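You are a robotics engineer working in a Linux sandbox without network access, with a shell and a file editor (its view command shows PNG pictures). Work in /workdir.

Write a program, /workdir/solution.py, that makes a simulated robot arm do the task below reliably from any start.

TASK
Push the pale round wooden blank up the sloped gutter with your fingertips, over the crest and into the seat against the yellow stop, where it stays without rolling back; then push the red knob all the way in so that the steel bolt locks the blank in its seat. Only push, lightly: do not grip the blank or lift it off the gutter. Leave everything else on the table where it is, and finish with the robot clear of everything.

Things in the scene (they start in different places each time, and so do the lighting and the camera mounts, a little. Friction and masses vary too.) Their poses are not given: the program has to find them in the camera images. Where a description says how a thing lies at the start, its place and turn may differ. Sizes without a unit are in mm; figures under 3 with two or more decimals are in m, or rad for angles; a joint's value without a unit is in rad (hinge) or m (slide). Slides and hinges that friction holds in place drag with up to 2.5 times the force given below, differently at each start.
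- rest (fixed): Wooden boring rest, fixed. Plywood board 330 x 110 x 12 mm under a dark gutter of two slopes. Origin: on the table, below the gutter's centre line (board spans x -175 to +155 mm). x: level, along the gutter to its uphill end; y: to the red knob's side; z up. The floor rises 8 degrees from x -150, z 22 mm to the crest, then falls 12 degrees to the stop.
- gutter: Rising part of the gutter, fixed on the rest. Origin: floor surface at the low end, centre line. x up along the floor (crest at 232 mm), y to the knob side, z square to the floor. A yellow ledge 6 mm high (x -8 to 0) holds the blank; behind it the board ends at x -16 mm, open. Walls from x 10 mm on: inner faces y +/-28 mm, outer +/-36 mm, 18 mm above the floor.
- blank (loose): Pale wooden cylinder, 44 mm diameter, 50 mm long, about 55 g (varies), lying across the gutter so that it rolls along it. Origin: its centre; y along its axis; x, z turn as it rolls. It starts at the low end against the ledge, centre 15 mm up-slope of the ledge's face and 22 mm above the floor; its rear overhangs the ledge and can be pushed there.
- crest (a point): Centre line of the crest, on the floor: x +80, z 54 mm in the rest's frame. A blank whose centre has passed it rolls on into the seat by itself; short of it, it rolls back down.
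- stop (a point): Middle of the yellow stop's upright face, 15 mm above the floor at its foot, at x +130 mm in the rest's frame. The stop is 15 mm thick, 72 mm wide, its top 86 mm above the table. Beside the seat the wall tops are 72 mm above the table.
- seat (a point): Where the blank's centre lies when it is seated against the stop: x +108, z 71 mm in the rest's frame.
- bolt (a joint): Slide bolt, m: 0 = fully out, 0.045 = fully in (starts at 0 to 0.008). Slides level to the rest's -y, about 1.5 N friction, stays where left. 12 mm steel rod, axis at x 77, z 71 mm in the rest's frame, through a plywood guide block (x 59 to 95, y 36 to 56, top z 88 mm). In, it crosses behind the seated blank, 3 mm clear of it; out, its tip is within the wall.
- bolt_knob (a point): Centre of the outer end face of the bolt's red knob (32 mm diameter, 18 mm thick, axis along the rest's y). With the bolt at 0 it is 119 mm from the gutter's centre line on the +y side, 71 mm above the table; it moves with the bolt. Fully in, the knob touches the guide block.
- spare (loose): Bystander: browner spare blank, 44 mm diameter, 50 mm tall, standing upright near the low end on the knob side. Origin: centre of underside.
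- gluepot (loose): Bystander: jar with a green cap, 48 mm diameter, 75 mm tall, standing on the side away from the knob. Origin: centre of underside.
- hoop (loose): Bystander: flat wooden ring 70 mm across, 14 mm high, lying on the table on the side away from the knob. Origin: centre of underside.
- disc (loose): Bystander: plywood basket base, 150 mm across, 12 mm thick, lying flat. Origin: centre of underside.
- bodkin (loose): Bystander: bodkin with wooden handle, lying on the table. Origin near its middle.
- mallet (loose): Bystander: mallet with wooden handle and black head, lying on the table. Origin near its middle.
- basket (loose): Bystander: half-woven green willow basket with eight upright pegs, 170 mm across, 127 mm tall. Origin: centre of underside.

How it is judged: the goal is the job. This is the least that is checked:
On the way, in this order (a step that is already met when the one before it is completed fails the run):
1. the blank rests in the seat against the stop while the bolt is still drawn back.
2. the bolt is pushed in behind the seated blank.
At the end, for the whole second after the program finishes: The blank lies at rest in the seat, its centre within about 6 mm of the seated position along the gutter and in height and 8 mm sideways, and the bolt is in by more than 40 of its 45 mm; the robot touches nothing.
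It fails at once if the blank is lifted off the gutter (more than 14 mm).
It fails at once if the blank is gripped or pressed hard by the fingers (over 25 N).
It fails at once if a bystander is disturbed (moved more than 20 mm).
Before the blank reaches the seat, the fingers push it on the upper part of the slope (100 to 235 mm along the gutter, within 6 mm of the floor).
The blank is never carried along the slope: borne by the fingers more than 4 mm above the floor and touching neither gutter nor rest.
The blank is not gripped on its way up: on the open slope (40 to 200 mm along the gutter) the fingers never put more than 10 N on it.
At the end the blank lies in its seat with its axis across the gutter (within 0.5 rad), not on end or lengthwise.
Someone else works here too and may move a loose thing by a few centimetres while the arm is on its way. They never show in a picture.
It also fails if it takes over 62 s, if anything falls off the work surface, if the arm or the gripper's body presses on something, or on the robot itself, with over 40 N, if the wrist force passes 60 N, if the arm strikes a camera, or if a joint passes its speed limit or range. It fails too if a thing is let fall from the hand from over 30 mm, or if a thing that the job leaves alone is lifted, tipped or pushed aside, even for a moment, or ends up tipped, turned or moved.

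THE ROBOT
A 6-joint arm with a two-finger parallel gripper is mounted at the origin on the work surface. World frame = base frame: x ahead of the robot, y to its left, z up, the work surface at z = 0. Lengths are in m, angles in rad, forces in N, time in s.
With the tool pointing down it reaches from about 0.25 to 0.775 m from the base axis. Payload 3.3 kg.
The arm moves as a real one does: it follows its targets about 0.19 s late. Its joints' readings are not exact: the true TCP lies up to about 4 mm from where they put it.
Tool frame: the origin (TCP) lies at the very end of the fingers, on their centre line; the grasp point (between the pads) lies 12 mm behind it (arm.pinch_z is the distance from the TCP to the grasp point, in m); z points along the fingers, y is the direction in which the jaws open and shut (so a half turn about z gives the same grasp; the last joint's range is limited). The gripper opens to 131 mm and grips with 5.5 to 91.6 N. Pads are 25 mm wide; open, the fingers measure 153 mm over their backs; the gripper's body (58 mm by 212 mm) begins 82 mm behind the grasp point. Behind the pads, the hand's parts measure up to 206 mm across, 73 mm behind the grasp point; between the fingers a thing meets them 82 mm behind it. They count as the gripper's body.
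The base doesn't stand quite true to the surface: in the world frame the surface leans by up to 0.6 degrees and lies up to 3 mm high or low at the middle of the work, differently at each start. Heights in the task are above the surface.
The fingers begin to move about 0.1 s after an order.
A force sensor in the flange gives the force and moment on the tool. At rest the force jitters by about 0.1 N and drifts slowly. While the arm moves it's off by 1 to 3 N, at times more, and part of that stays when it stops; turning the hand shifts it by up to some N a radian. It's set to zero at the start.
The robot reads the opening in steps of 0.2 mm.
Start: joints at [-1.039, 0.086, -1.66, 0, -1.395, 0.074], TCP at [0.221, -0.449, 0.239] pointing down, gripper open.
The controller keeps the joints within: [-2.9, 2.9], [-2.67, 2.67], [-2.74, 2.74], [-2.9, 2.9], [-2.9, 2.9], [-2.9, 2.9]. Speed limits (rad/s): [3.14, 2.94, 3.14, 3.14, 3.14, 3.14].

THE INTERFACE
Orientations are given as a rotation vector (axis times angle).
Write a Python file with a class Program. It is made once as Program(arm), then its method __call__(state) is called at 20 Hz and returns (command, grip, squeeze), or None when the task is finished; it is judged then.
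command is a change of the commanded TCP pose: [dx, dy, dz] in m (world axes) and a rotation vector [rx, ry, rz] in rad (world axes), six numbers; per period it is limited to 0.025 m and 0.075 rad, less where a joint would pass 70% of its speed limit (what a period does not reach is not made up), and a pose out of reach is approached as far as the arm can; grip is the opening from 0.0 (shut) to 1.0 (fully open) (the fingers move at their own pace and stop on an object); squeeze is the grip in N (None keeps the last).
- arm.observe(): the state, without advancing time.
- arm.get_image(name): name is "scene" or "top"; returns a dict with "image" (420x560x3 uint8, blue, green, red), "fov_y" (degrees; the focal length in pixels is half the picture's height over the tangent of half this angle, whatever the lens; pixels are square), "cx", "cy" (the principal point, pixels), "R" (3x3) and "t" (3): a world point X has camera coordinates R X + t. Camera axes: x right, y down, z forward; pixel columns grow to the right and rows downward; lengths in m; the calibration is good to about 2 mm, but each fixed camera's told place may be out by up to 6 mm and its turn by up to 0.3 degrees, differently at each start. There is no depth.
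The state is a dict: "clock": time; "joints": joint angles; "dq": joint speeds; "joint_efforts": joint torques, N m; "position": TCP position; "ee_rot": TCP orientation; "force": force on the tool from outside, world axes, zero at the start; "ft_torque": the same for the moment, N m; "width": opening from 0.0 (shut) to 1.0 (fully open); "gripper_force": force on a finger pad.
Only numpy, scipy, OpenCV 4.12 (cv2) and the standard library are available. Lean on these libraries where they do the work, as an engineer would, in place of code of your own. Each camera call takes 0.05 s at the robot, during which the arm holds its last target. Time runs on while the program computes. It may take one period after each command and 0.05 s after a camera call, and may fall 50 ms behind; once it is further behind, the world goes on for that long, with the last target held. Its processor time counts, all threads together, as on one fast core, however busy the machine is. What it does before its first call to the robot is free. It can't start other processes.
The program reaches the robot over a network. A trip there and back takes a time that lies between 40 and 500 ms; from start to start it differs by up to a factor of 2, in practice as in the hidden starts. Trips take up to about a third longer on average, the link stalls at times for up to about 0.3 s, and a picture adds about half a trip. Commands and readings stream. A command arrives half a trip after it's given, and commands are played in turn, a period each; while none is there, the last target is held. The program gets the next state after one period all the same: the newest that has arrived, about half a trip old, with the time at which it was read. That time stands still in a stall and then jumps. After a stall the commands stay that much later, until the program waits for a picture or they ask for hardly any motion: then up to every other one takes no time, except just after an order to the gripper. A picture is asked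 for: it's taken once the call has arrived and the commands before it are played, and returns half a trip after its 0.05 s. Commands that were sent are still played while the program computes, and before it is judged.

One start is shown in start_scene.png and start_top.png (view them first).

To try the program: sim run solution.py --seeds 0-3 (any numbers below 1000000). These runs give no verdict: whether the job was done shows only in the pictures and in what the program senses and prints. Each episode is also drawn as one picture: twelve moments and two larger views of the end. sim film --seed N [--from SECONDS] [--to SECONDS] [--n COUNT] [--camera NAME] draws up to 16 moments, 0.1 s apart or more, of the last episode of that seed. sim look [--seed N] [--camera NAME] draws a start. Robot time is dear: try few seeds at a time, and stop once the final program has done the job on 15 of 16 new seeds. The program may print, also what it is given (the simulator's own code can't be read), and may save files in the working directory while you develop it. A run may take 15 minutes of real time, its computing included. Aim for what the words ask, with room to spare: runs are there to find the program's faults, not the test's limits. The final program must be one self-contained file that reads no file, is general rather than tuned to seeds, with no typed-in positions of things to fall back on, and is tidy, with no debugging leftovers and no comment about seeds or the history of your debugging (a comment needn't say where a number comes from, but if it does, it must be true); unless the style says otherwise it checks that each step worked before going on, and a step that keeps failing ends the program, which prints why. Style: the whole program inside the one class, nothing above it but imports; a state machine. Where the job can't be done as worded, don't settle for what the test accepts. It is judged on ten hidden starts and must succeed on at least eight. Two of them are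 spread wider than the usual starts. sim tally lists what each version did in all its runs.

View /workdir/start_scene.png

View /workdir/start_top.png

```bash
cd /workdir; ls -la; sim --help; sim run --help; sim look --help; sim film --help; nproc; python3 -c "import cv2,scipy;print(cv2.__version__,scipy.__version__)"
```

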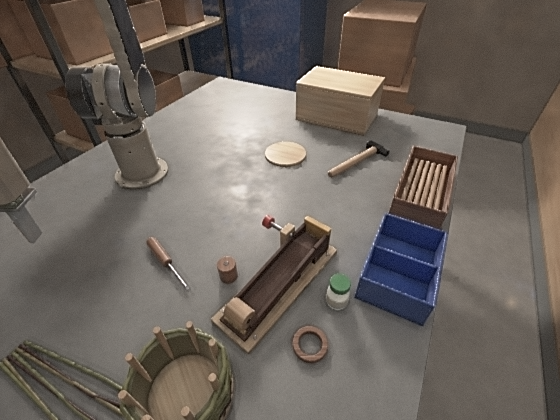

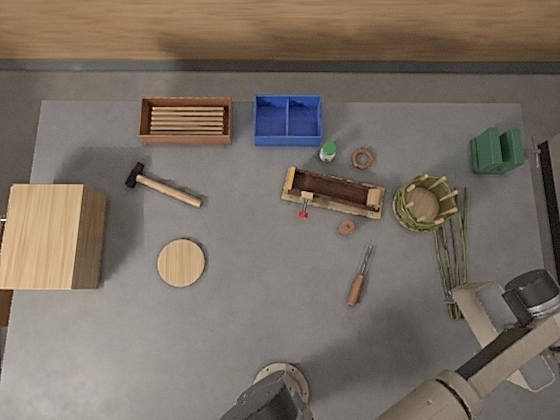

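```text
total 672
drwxr-xr-x  3 agent agent   4096 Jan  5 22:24 .
drwxr-xr-x 23 root  root    4096 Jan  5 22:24 ..
drwxr-xr-x  2 agent agent   4096 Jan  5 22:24 pics
-rw-r--r--  1 agent agent 354893 Jan  1  1970 start_scene.png
-rw-r--r--  1 agent agent 318266 Jan  1  1970 start_top.png
usage: sim [-h] {run,look,film,tally} ...

positional arguments:
  {run,look,film,tally}

options:
  -h, --help            show this help message and exit
usage: sim run [-h] [--seeds SEEDS] [--film] program

positional arguments:
  program

options:
  -h, --help     show this help message and exit
  --seeds SEEDS
  --film
usage: sim look [-h] [--seed SEED] [--camera CAMERA]

options:
  -h, --help       show this help message and exit
  --seed SEED
  --camera CAMERA
usage: sim film [-h] [--seed SEED] [--from START] [--to STOP] [--n N]
                [--camera CAMERA]

options:
  -h, --help       show this help message and exit
  --seed SEED
  --from START
  --to STOP
  --n N
  --camera CAMERA
4
4.12.0 1.16.1
```

```bash
cd /workdir; for s in 1 2 3; do sim look --seed $s; done; ls pics; sim tally
```

```text
picture: /workdir/pics/look_1.png
picture: /workdir/pics/look_2.png
picture: /workdir/pics/look_3.png
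look_1.png
look_2.png
look_3.png
no runs yet
```

View /workdir/pics/look_1.png

```bash
cd /workdir; sim look --seed 1 --camera top; sim look --seed 1 --camera scene;  sim look --seed 1 --camera foo; file pics/*
```

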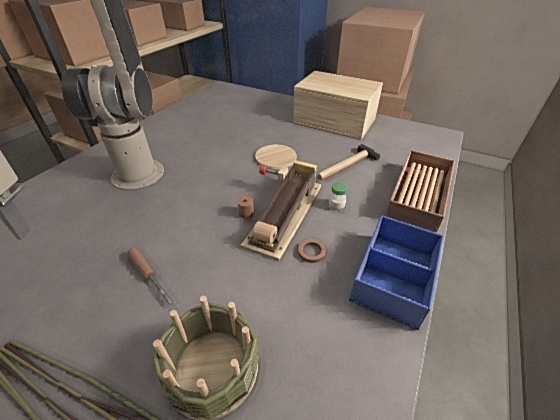

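```text
picture: /workdir/pics/look_4.png
picture: /workdir/pics/look_5.png
refused: cameras: scene, top
bash: file: command not found
```

```bash
cd /workdir; mkdir -p data; cat > capture.py <<'E'
import numpy as np, pickle, os
class Program:
    def __init__(s, arm):
        s.arm=arm
    def __call__(s, st):
        d={}
        print({k:np.round(v,4) for k,v in st.items()}, s.arm.pinch_z,[a for a in dir(s.arm) if a[0]!='_'])
        for n in ('scene','top'):
            d[n]=s.arm.get_image(n); i=d[n]
            print(n,s.arm.observe()['clock'],i['fov_y'],i['cx'],i['cy'],np.round(-np.array(i['R']).T@i['t'],3),list(i))
        k=len(os.listdir('/workdir/data'))
        pickle.dump(d,open('/workdir/data/c_%d.pkl'%(int(abs(d['top']['t'][0])*1e8)%100000),'wb'))
        return None
E
time sim run capture.py --seeds 0-7; ls data
```

```text
seed 0: ran (1.62 s)
  peaks (forces smoothed over 0.04 s; joint_speed as a share of its limit): {'wrist_N': 0.02, 'joint_speed': 0.0}
  printed:
    {'clock': np.float64(0.0), 'joints': array([-1.0390e+00,  8.6500e-02, -1.6608e+00,  1.0000e-04, -1.3952e+00,
            7.4000e-02]), 'dq': array([ 0.0002, -0.0002, -0.0006, -0.0002, -0.0002, -0.    ]), 'joint_efforts': array([-4.94000e-02, -2.21813e+01,  1.91441e+01, -1.00690e+00,
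            1.88000e-02,  1.33000e-02]), 'position': array([ 0.2209, -0.4483,  0.2381]), 'ee_rot': array([-2.6671e+00,  1.6592e+00,  1.1000e-03]), 'force': array([0., 0., 0.]), 'ft_torque': array([-0.0001, -0.001 ,  0.0006]), 'gripper_force': np.float64(0.0), 'width': np.float64(0.9999)} 0.0115 ['PlanningError', 'get_image', 'observe', 'pinch_z']
    scene 0.125 67.94398205246351 281.4666671710963 205.68671176966907 [ 0.825 -0.524  0.652] ['image', 'fov_y', 'cx', 'cy', 'R', 't']
    top 0.2833 59.390973001914666 274.17375116858716 208.95067574215284 [ 0.327 -0.007  1.194] ['image', 'fov_y', 'cx', 'cy', 'R', 't']
seed 1: ran (1.52 s)
  peaks (forces smoothed over 0.04 s; joint_speed as a share of its limit): {'wrist_N': 0.03, 'joint_speed': 0.0}
  printed:
    {'clock': np.float64(0.0), 'joints': array([-1.0390e+00,  8.6500e-02, -1.6608e+00,  1.0000e-04, -1.3952e+00,
            7.4000e-02]), 'dq': array([ 0.0001,  0.0002, -0.    ,  0.0001,  0.0004,  0.0006]), 'joint_efforts': array([  0.19  , -28.4226,  19.1517,  -0.9667,   0.0516,   0.0312]), 'position': array([ 0.2209, -0.4483,  0.2381]), 'ee_rot': array([-2.6671e+00,  1.6592e+00,  1.2000e-03]), 'force': array([0., 0., 0.]), 'ft_torque': array([0.0113, 0.0075, 0.0043]), 'gripper_force': np.float64(0.0), 'width': np.float64(0.9999)} 0.0115 ['PlanningError', 'get_image', 'observe', 'pinch_z']
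    scene 0.1 67.94398205246351 281.4666671710963 205.68671176966907 [ 0.833 -0.541  0.611] ['image', 'fov_y', 'cx', 'cy', 'R', 't']
    top 0.2083 59.390973001914666 274.17375116858716 208.95067574215284 [0.319 0.011 1.214] ['image', 'fov_y', 'cx', 'cy', 'R', 't']
seed 2: ran (1.59 s)
  peaks (forces smoothed over 0.04 s; joint_speed as a share of its limit): {'wrist_N': 0.02, 'joint_speed': 0.0}
  printed:
    {'clock': np.float64(0.0), 'joints': array([-1.0390e+00,  8.6500e-02, -1.6608e+00,  1.0000e-04, -1.3952e+00,
            7.4000e-02]), 'dq': array([-0.    , -0.0002, -0.    ,  0.0004,  0.0007,  0.    ]), 'joint_efforts': array([ -0.1051, -22.2482,  19.1439,  -1.0157,   0.0225,  -0.0242]), 'position': array([ 0.2209, -0.4483,  0.2381]), 'ee_rot': array([-2.6671e+00,  1.6592e+00,  1.2000e-03]), 'force': array([0., 0., 0.]), 'ft_torque': array([-0.0002,  0.0016,  0.0012]), 'gripper_force': np.float64(0.0), 'width': np.float64(0.9999)} 0.0115 ['PlanningError', 'get_image', 'observe', 'pinch_z']
    scene 0.1167 67.94398205246351 281.4666671710963 205.68671176966907 [ 0.843 -0.518  0.634] ['image', 'fov_y', 'cx', 'cy', 'R', 't']
    top 0.2583 59.390973001914666 274.17375116858716 208.95067574215284 [0.318 0.019 1.216] ['image', 'fov_y', 'cx', 'cy', 'R', 't']
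seed 3: ran (1.55 s)
  peaks (forces smoothed over 0.04 s; joint_speed as a share of its limit): {'wrist_N': 0.02, 'joint_speed': 0.0}
  printed:
    {'clock': np.float64(0.0), 'joints': array([-1.0390e+00,  8.6500e-02, -1.6608e+00,  1.0000e-04, -1.3952e+00,
            7.4000e-02]), 'dq': array([-0.0002,  0.0003,  0.0004,  0.0003, -0.0007, -0.0004]), 'joint_efforts': array([-2.13400e-01, -2.87373e+01,  1.90849e+01, -9.94200e-01,
            1.14000e-02, -4.80000e-03]), 'position': array([ 0.2209, -0.4483,  0.2381]), 'ee_rot': array([-2.6671e+00,  1.6592e+00,  1.1000e-03]), 'force': array([0., 0., 0.]), 'ft_torque': array([-0.0089,  0.0014,  0.0068]), 'gripper_force': np.float64(0.0), 'width': np.float64(0.9999)} 0.0115 ['PlanningError', 'get_image', 'observe', 'pinch_z']
    scene 0.1 67.94398205246351 281.4666671710963 205.68671176966907 [ 0.837 -0.531  0.638] ['image', 'fov_y', 'cx', 'cy', 'R', 't']
    top 0.225 59.390973001914666 274.17375116858716 208.95067574215284 [0.321 0.007 1.214] ['image', 'fov_y', 'cx', 'cy', 'R', 't']
seed 4: ran (1.6 s)
  peaks (forces smoothed over 0.04 s; joint_speed as a share of its limit): {'wrist_N': 0.04, 'joint_speed': 0.0}
  printed:
    {'clock': np.float64(0.0), 'joints': array([-1.0390e+00,  8.6500e-02, -1.6608e+00,  1.0000e-04, -1.3952e+00,
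            7.4000e-02]), 'dq': array([-0.    ,  0.0002, -0.0003, -0.0005, -0.    , -0.    ]), 'joint_efforts': array([ 1.52200e-01, -2.23824e+01,  1.91118e+01, -9.63900e-01,
           -2.02000e-02, -1.83000e-02]), 'position': array([ 0.2209, -0.4483,  0.2381]), 'ee_rot': array([-2.6671e+00,  1.6592e+00,  1.2000e-03]), 'force': array([0., 0., 0.]), 'ft_torque': array([ 0.0016, -0.003 ,  0.0138]), 'gripper_force': np.float64(0.0), 'width': np.float64(0.9999)} 0.0115 ['PlanningError', 'get_image', 'observe', 'pinch_z']
    scene 0.1167 67.94398205246351 281.4666671710963 205.68671176966907 [ 0.845 -0.503  0.641] ['image', 'fov_y', 'cx', 'cy', 'R', 't']
    top 0.2667 59.390973001914666 274.17375116858716 208.95067574215284 [ 3.17e-01 -1.00e-03  1.22e+00] ['image', 'fov_y', 'cx', 'cy', 'R', 't']
seed 5: ran (1.6 s)
  peaks (forces smoothed over 0.04 s; joint_speed as a share of its limit): {'wrist_N': 0.04, 'joint_speed': 0.0}
  printed:
    {'clock': np.float64(0.0), 'joints': array([-1.0390e+00,  8.6500e-02, -1.6608e+00,  1.0000e-04, -1.3952e+00,
            7.4000e-02]), 'dq': array([ 0.0003,  0.0006,  0.0004, -0.0007, -0.0008,  0.0003]), 'joint_efforts': array([-9.87000e-02, -2.22634e+01,  2.30660e+01, -9.84600e-01,
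           -7.90000e-03,  1.56000e-02]), 'position': array([ 0.2209, -0.4483,  0.2381]), 'ee_rot': array([-2.6671e+00,  1.6592e+00,  1.2000e-03]), 'force': array([0., 0., 0.]), 'ft_torque': array([-0.0133, -0.0047, -0.0011]), 'gripper_force': np.float64(0.0), 'width': np.float64(0.9999)} 0.0115 ['PlanningError', 'get_image', 'observe', 'pinch_z']
    scene 0.1167 67.94398205246351 281.4666671710963 205.68671176966907 [ 0.832 -0.538  0.632] ['image', 'fov_y', 'cx', 'cy', 'R', 't']
    top 0.2667 59.390973001914666 274.17375116858716 208.95067574215284 [0.319 0.012 1.202] ['image', 'fov_y', 'cx', 'cy', 'R', 't']
seed 6: ran (1.57 s)
  peaks (forces smoothed over 0.04 s; joint_speed as a share of its limit): {'wrist_N': 0.02, 'joint_speed': 0.0}
  printed:
    {'clock': np.float64(0.0), 'joints': array([-1.0390e+00,  8.6500e-02, -1.6608e+00,  1.0000e-04, -1.3952e+00,
            7.4000e-02]), 'dq': array([-0.0002,  0.0005,  0.0003, -0.0006, -0.0007, -0.    ]), 'joint_efforts': array([ 1.11800e-01, -2.84297e+01,  1.91418e+01, -9.35600e-01,
            5.67000e-02,  1.50000e-02]), 'position': array([ 0.2209, -0.4483,  0.2381]), 'ee_rot': array([-2.6671e+00,  1.6592e+00,  1.2000e-03]), 'force': array([0., 0., 0.]), 'ft_torque': array([ 0.0016, -0.0089,  0.0061]), 'gripper_force': np.float64(0.0), 'width': np.float64(0.9999)} 0.0115 ['PlanningError', 'get_image', 'observe', 'pinch_z']
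    scene 0.1083 67.94398205246351 281.4666671710963 205.68671176966907 [ 0.832 -0.527  0.644] ['image', 'fov_y', 'cx', 'cy', 'R', 't']
    top 0.2417 59.390973001914666 274.17375116858716 208.95067574215284 [ 0.355 -0.006  1.209] ['image', 'fov_y', 'cx', 'cy', 'R', 't']
seed 7: ran (1.54 s)
  peaks (forces smoothed over 0.04 s; joint_speed as a share of its limit): {'wrist_N': 0.02, 'joint_speed': 0.0}
  printed:
    {'clock': np.float64(0.0), 'joints': array([-1.0390e+00,  8.6500e-02, -1.6608e+00,  1.0000e-04, -1.3952e+00,
            7.4000e-02]), 'dq': array([-0.0004,  0.    ,  0.0003, -0.0003, -0.0002, -0.0005]), 'joint_efforts': array([-1.78000e-01, -2.22536e+01,  2.30567e+01, -9.50000e-01,
           -4.70000e-03, -4.64000e-02]), 'position': array([ 0.2209, -0.4483,  0.2381]), 'ee_rot': array([-2.6671e+00,  1.6592e+00,  1.2000e-03]), 'force': array([0., 0., 0.]), 'ft_torque': array([ 0.0105, -0.0037, -0.0097]), 'gripper_force': np.float64(0.0), 'width': np.float64(0.9999)} 0.0115 ['PlanningError', 'get_image', 'observe', 'pinch_z']
    scene 0.0917 67.94398205246351 281.4666671710963 205.68671176966907 [ 0.817 -0.542  0.611] ['image', 'fov_y', 'cx', 'cy', 'R', 't']
    top 0.2167 59.390973001914666 274.17375116858716 208.95067574215284 [ 0.3   -0.009  1.196] ['image', 'fov_y', 'cx', 'cy', 'R', 't']
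8 run
c_11342.pkl
c_39190.pkl
c_41685.pkl
c_42309.pkl
c_55846.pkl
c_56135.pkl
c_66316.pkl
c_98936.pkl

real	0m6.738s
user	0m0.032s
sys	0m0.009s
```

```bash
cd /workdir; i=0; for f in $(ls -tr data/*.pkl); do mv $f data/s$i.pkl; i=$((i+1)); done
cat > mont.py <<'E'
import pickle,cv2,numpy as np
D=[pickle.load(open(f'data/s{i}.pkl','rb')) for i in range(8)]
for d in D: print(np.round(-np.array(d['top']['R']).T@d['top']['t'],3))
for n in('top','scene'):
    cv2.imwrite(f'pics/m_{n}.png',np.vstack([np.hstack([D[(r*3+c)%8][n]['image'] for c in range(3)]) for r in range(3)]))
print(D[0]['top']['R'],D[0]['scene']['R'])
E
python3 mont.py
```

View /workdir/pics/m_top.png

View /workdir/pics/m_scene.png

```text
[0.319 0.011 1.214]
[0.318 0.019 1.216]
[0.321 0.007 1.214]
[ 0.327 -0.007  1.194]
[0.319 0.012 1.202]
[ 3.17e-01 -1.00e-03  1.22e+00]
[ 0.355 -0.006  1.209]
[ 0.3   -0.009  1.196]
[[-4.12430106e-02 -9.99113359e-01 -8.45630462e-03]
 [-9.79539798e-01  4.21006794e-02 -1.96797656e-01]
 [ 1.96979183e-01  1.66759107e-04 -9.80407657e-01]] [[ 8.86210003e-01  4.63283388e-01 -5.76535754e-04]
 [ 3.03719266e-01 -5.81920266e-01 -7.54402686e-01]
 [-3.49837730e-01  6.68384102e-01 -6.56411651e-01]]
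```

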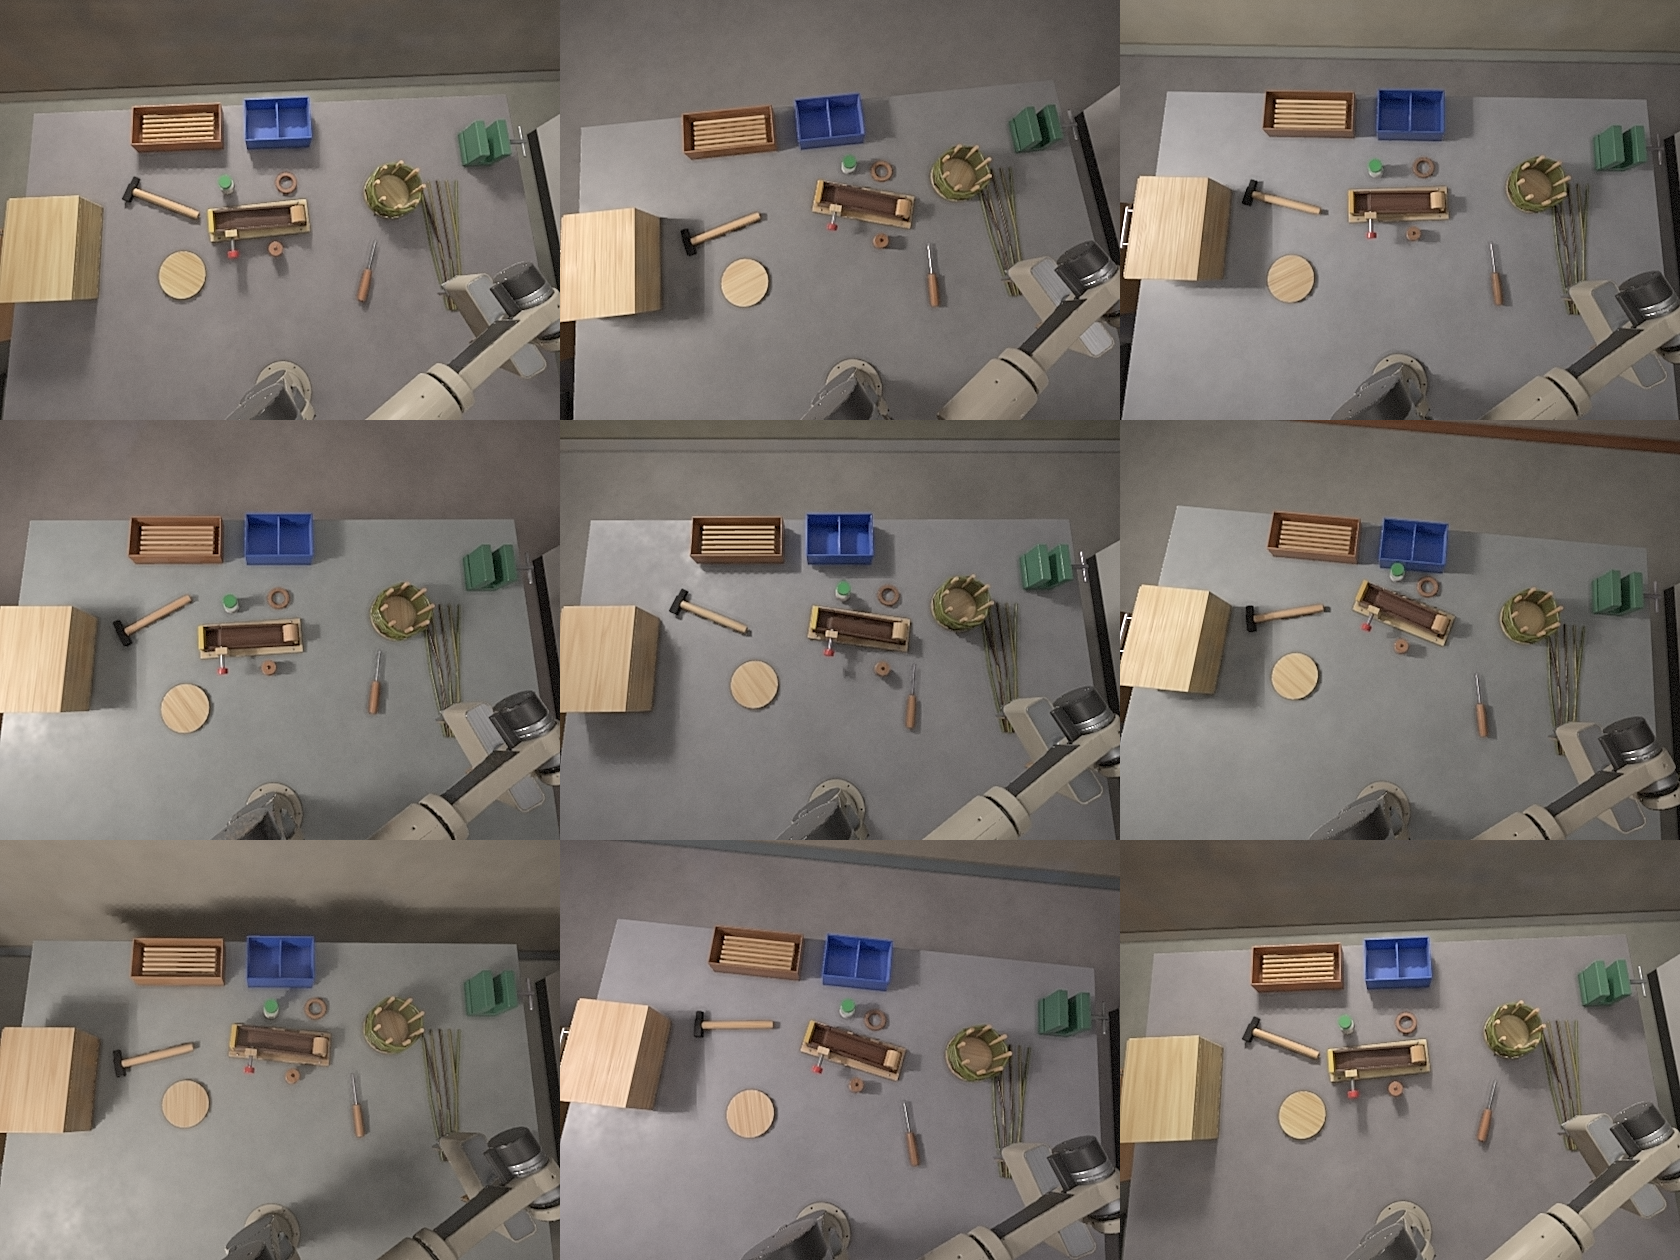

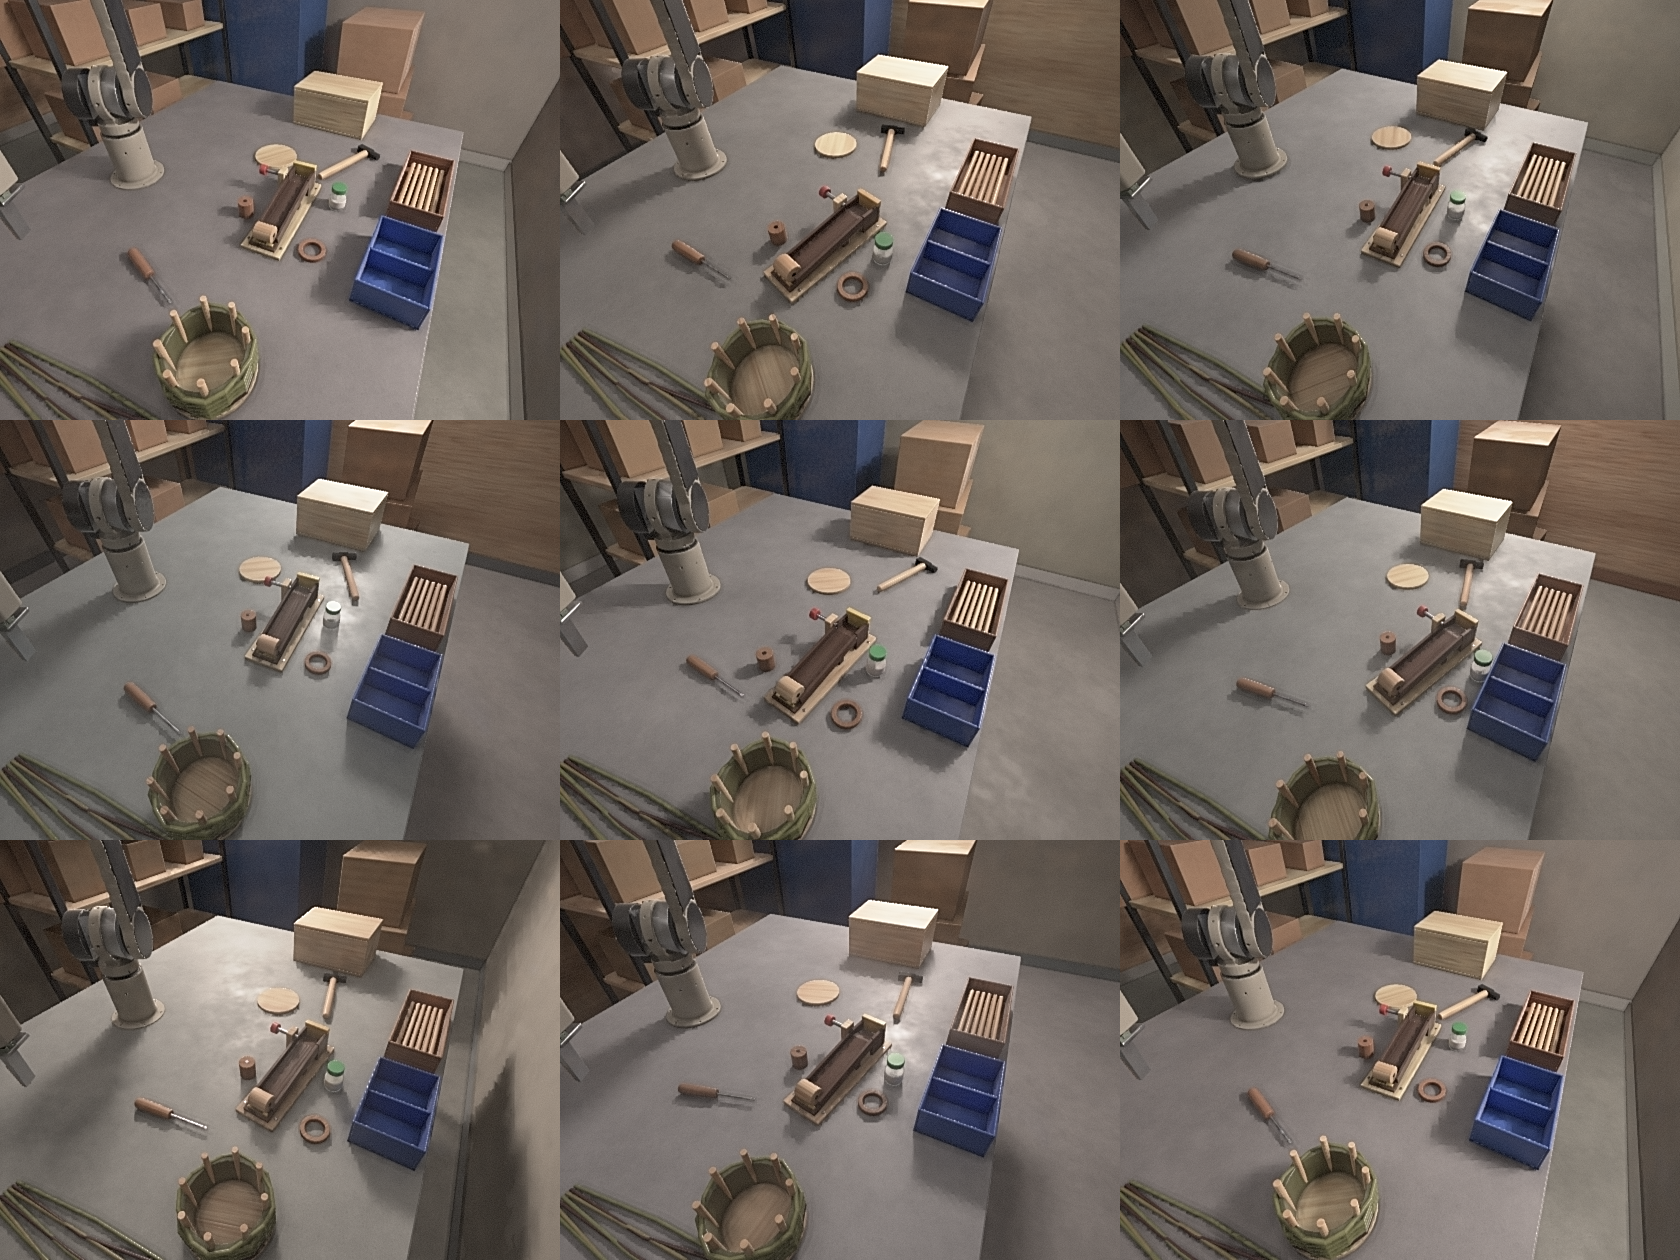

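```bash
cd /workdir; cat > z.py <<'E'
import pickle,cv2,numpy as np
D=[pickle.load(open(f'data/s{i}.pkl','rb')) for i in range(8)]
def z(im,x,y,w=170,h=140): return cv2.resize(im[y:y+h,x:x+w],None,fx=5,fy=5,interpolation=cv2.INTER_CUBIC)
a=np.hstack([z(D[1]['scene']['image'],185,175),z(D[1]['top']['image'],220,135)])
b=np.hstack([z(D[6]['scene']['image'],200,165),z(D[6]['top']['image'],200,135)])
cv2.imwrite('pics/z.png',np.vstack([a,b]))
E
python3 z.py
```

View /workdir/pics/z.png

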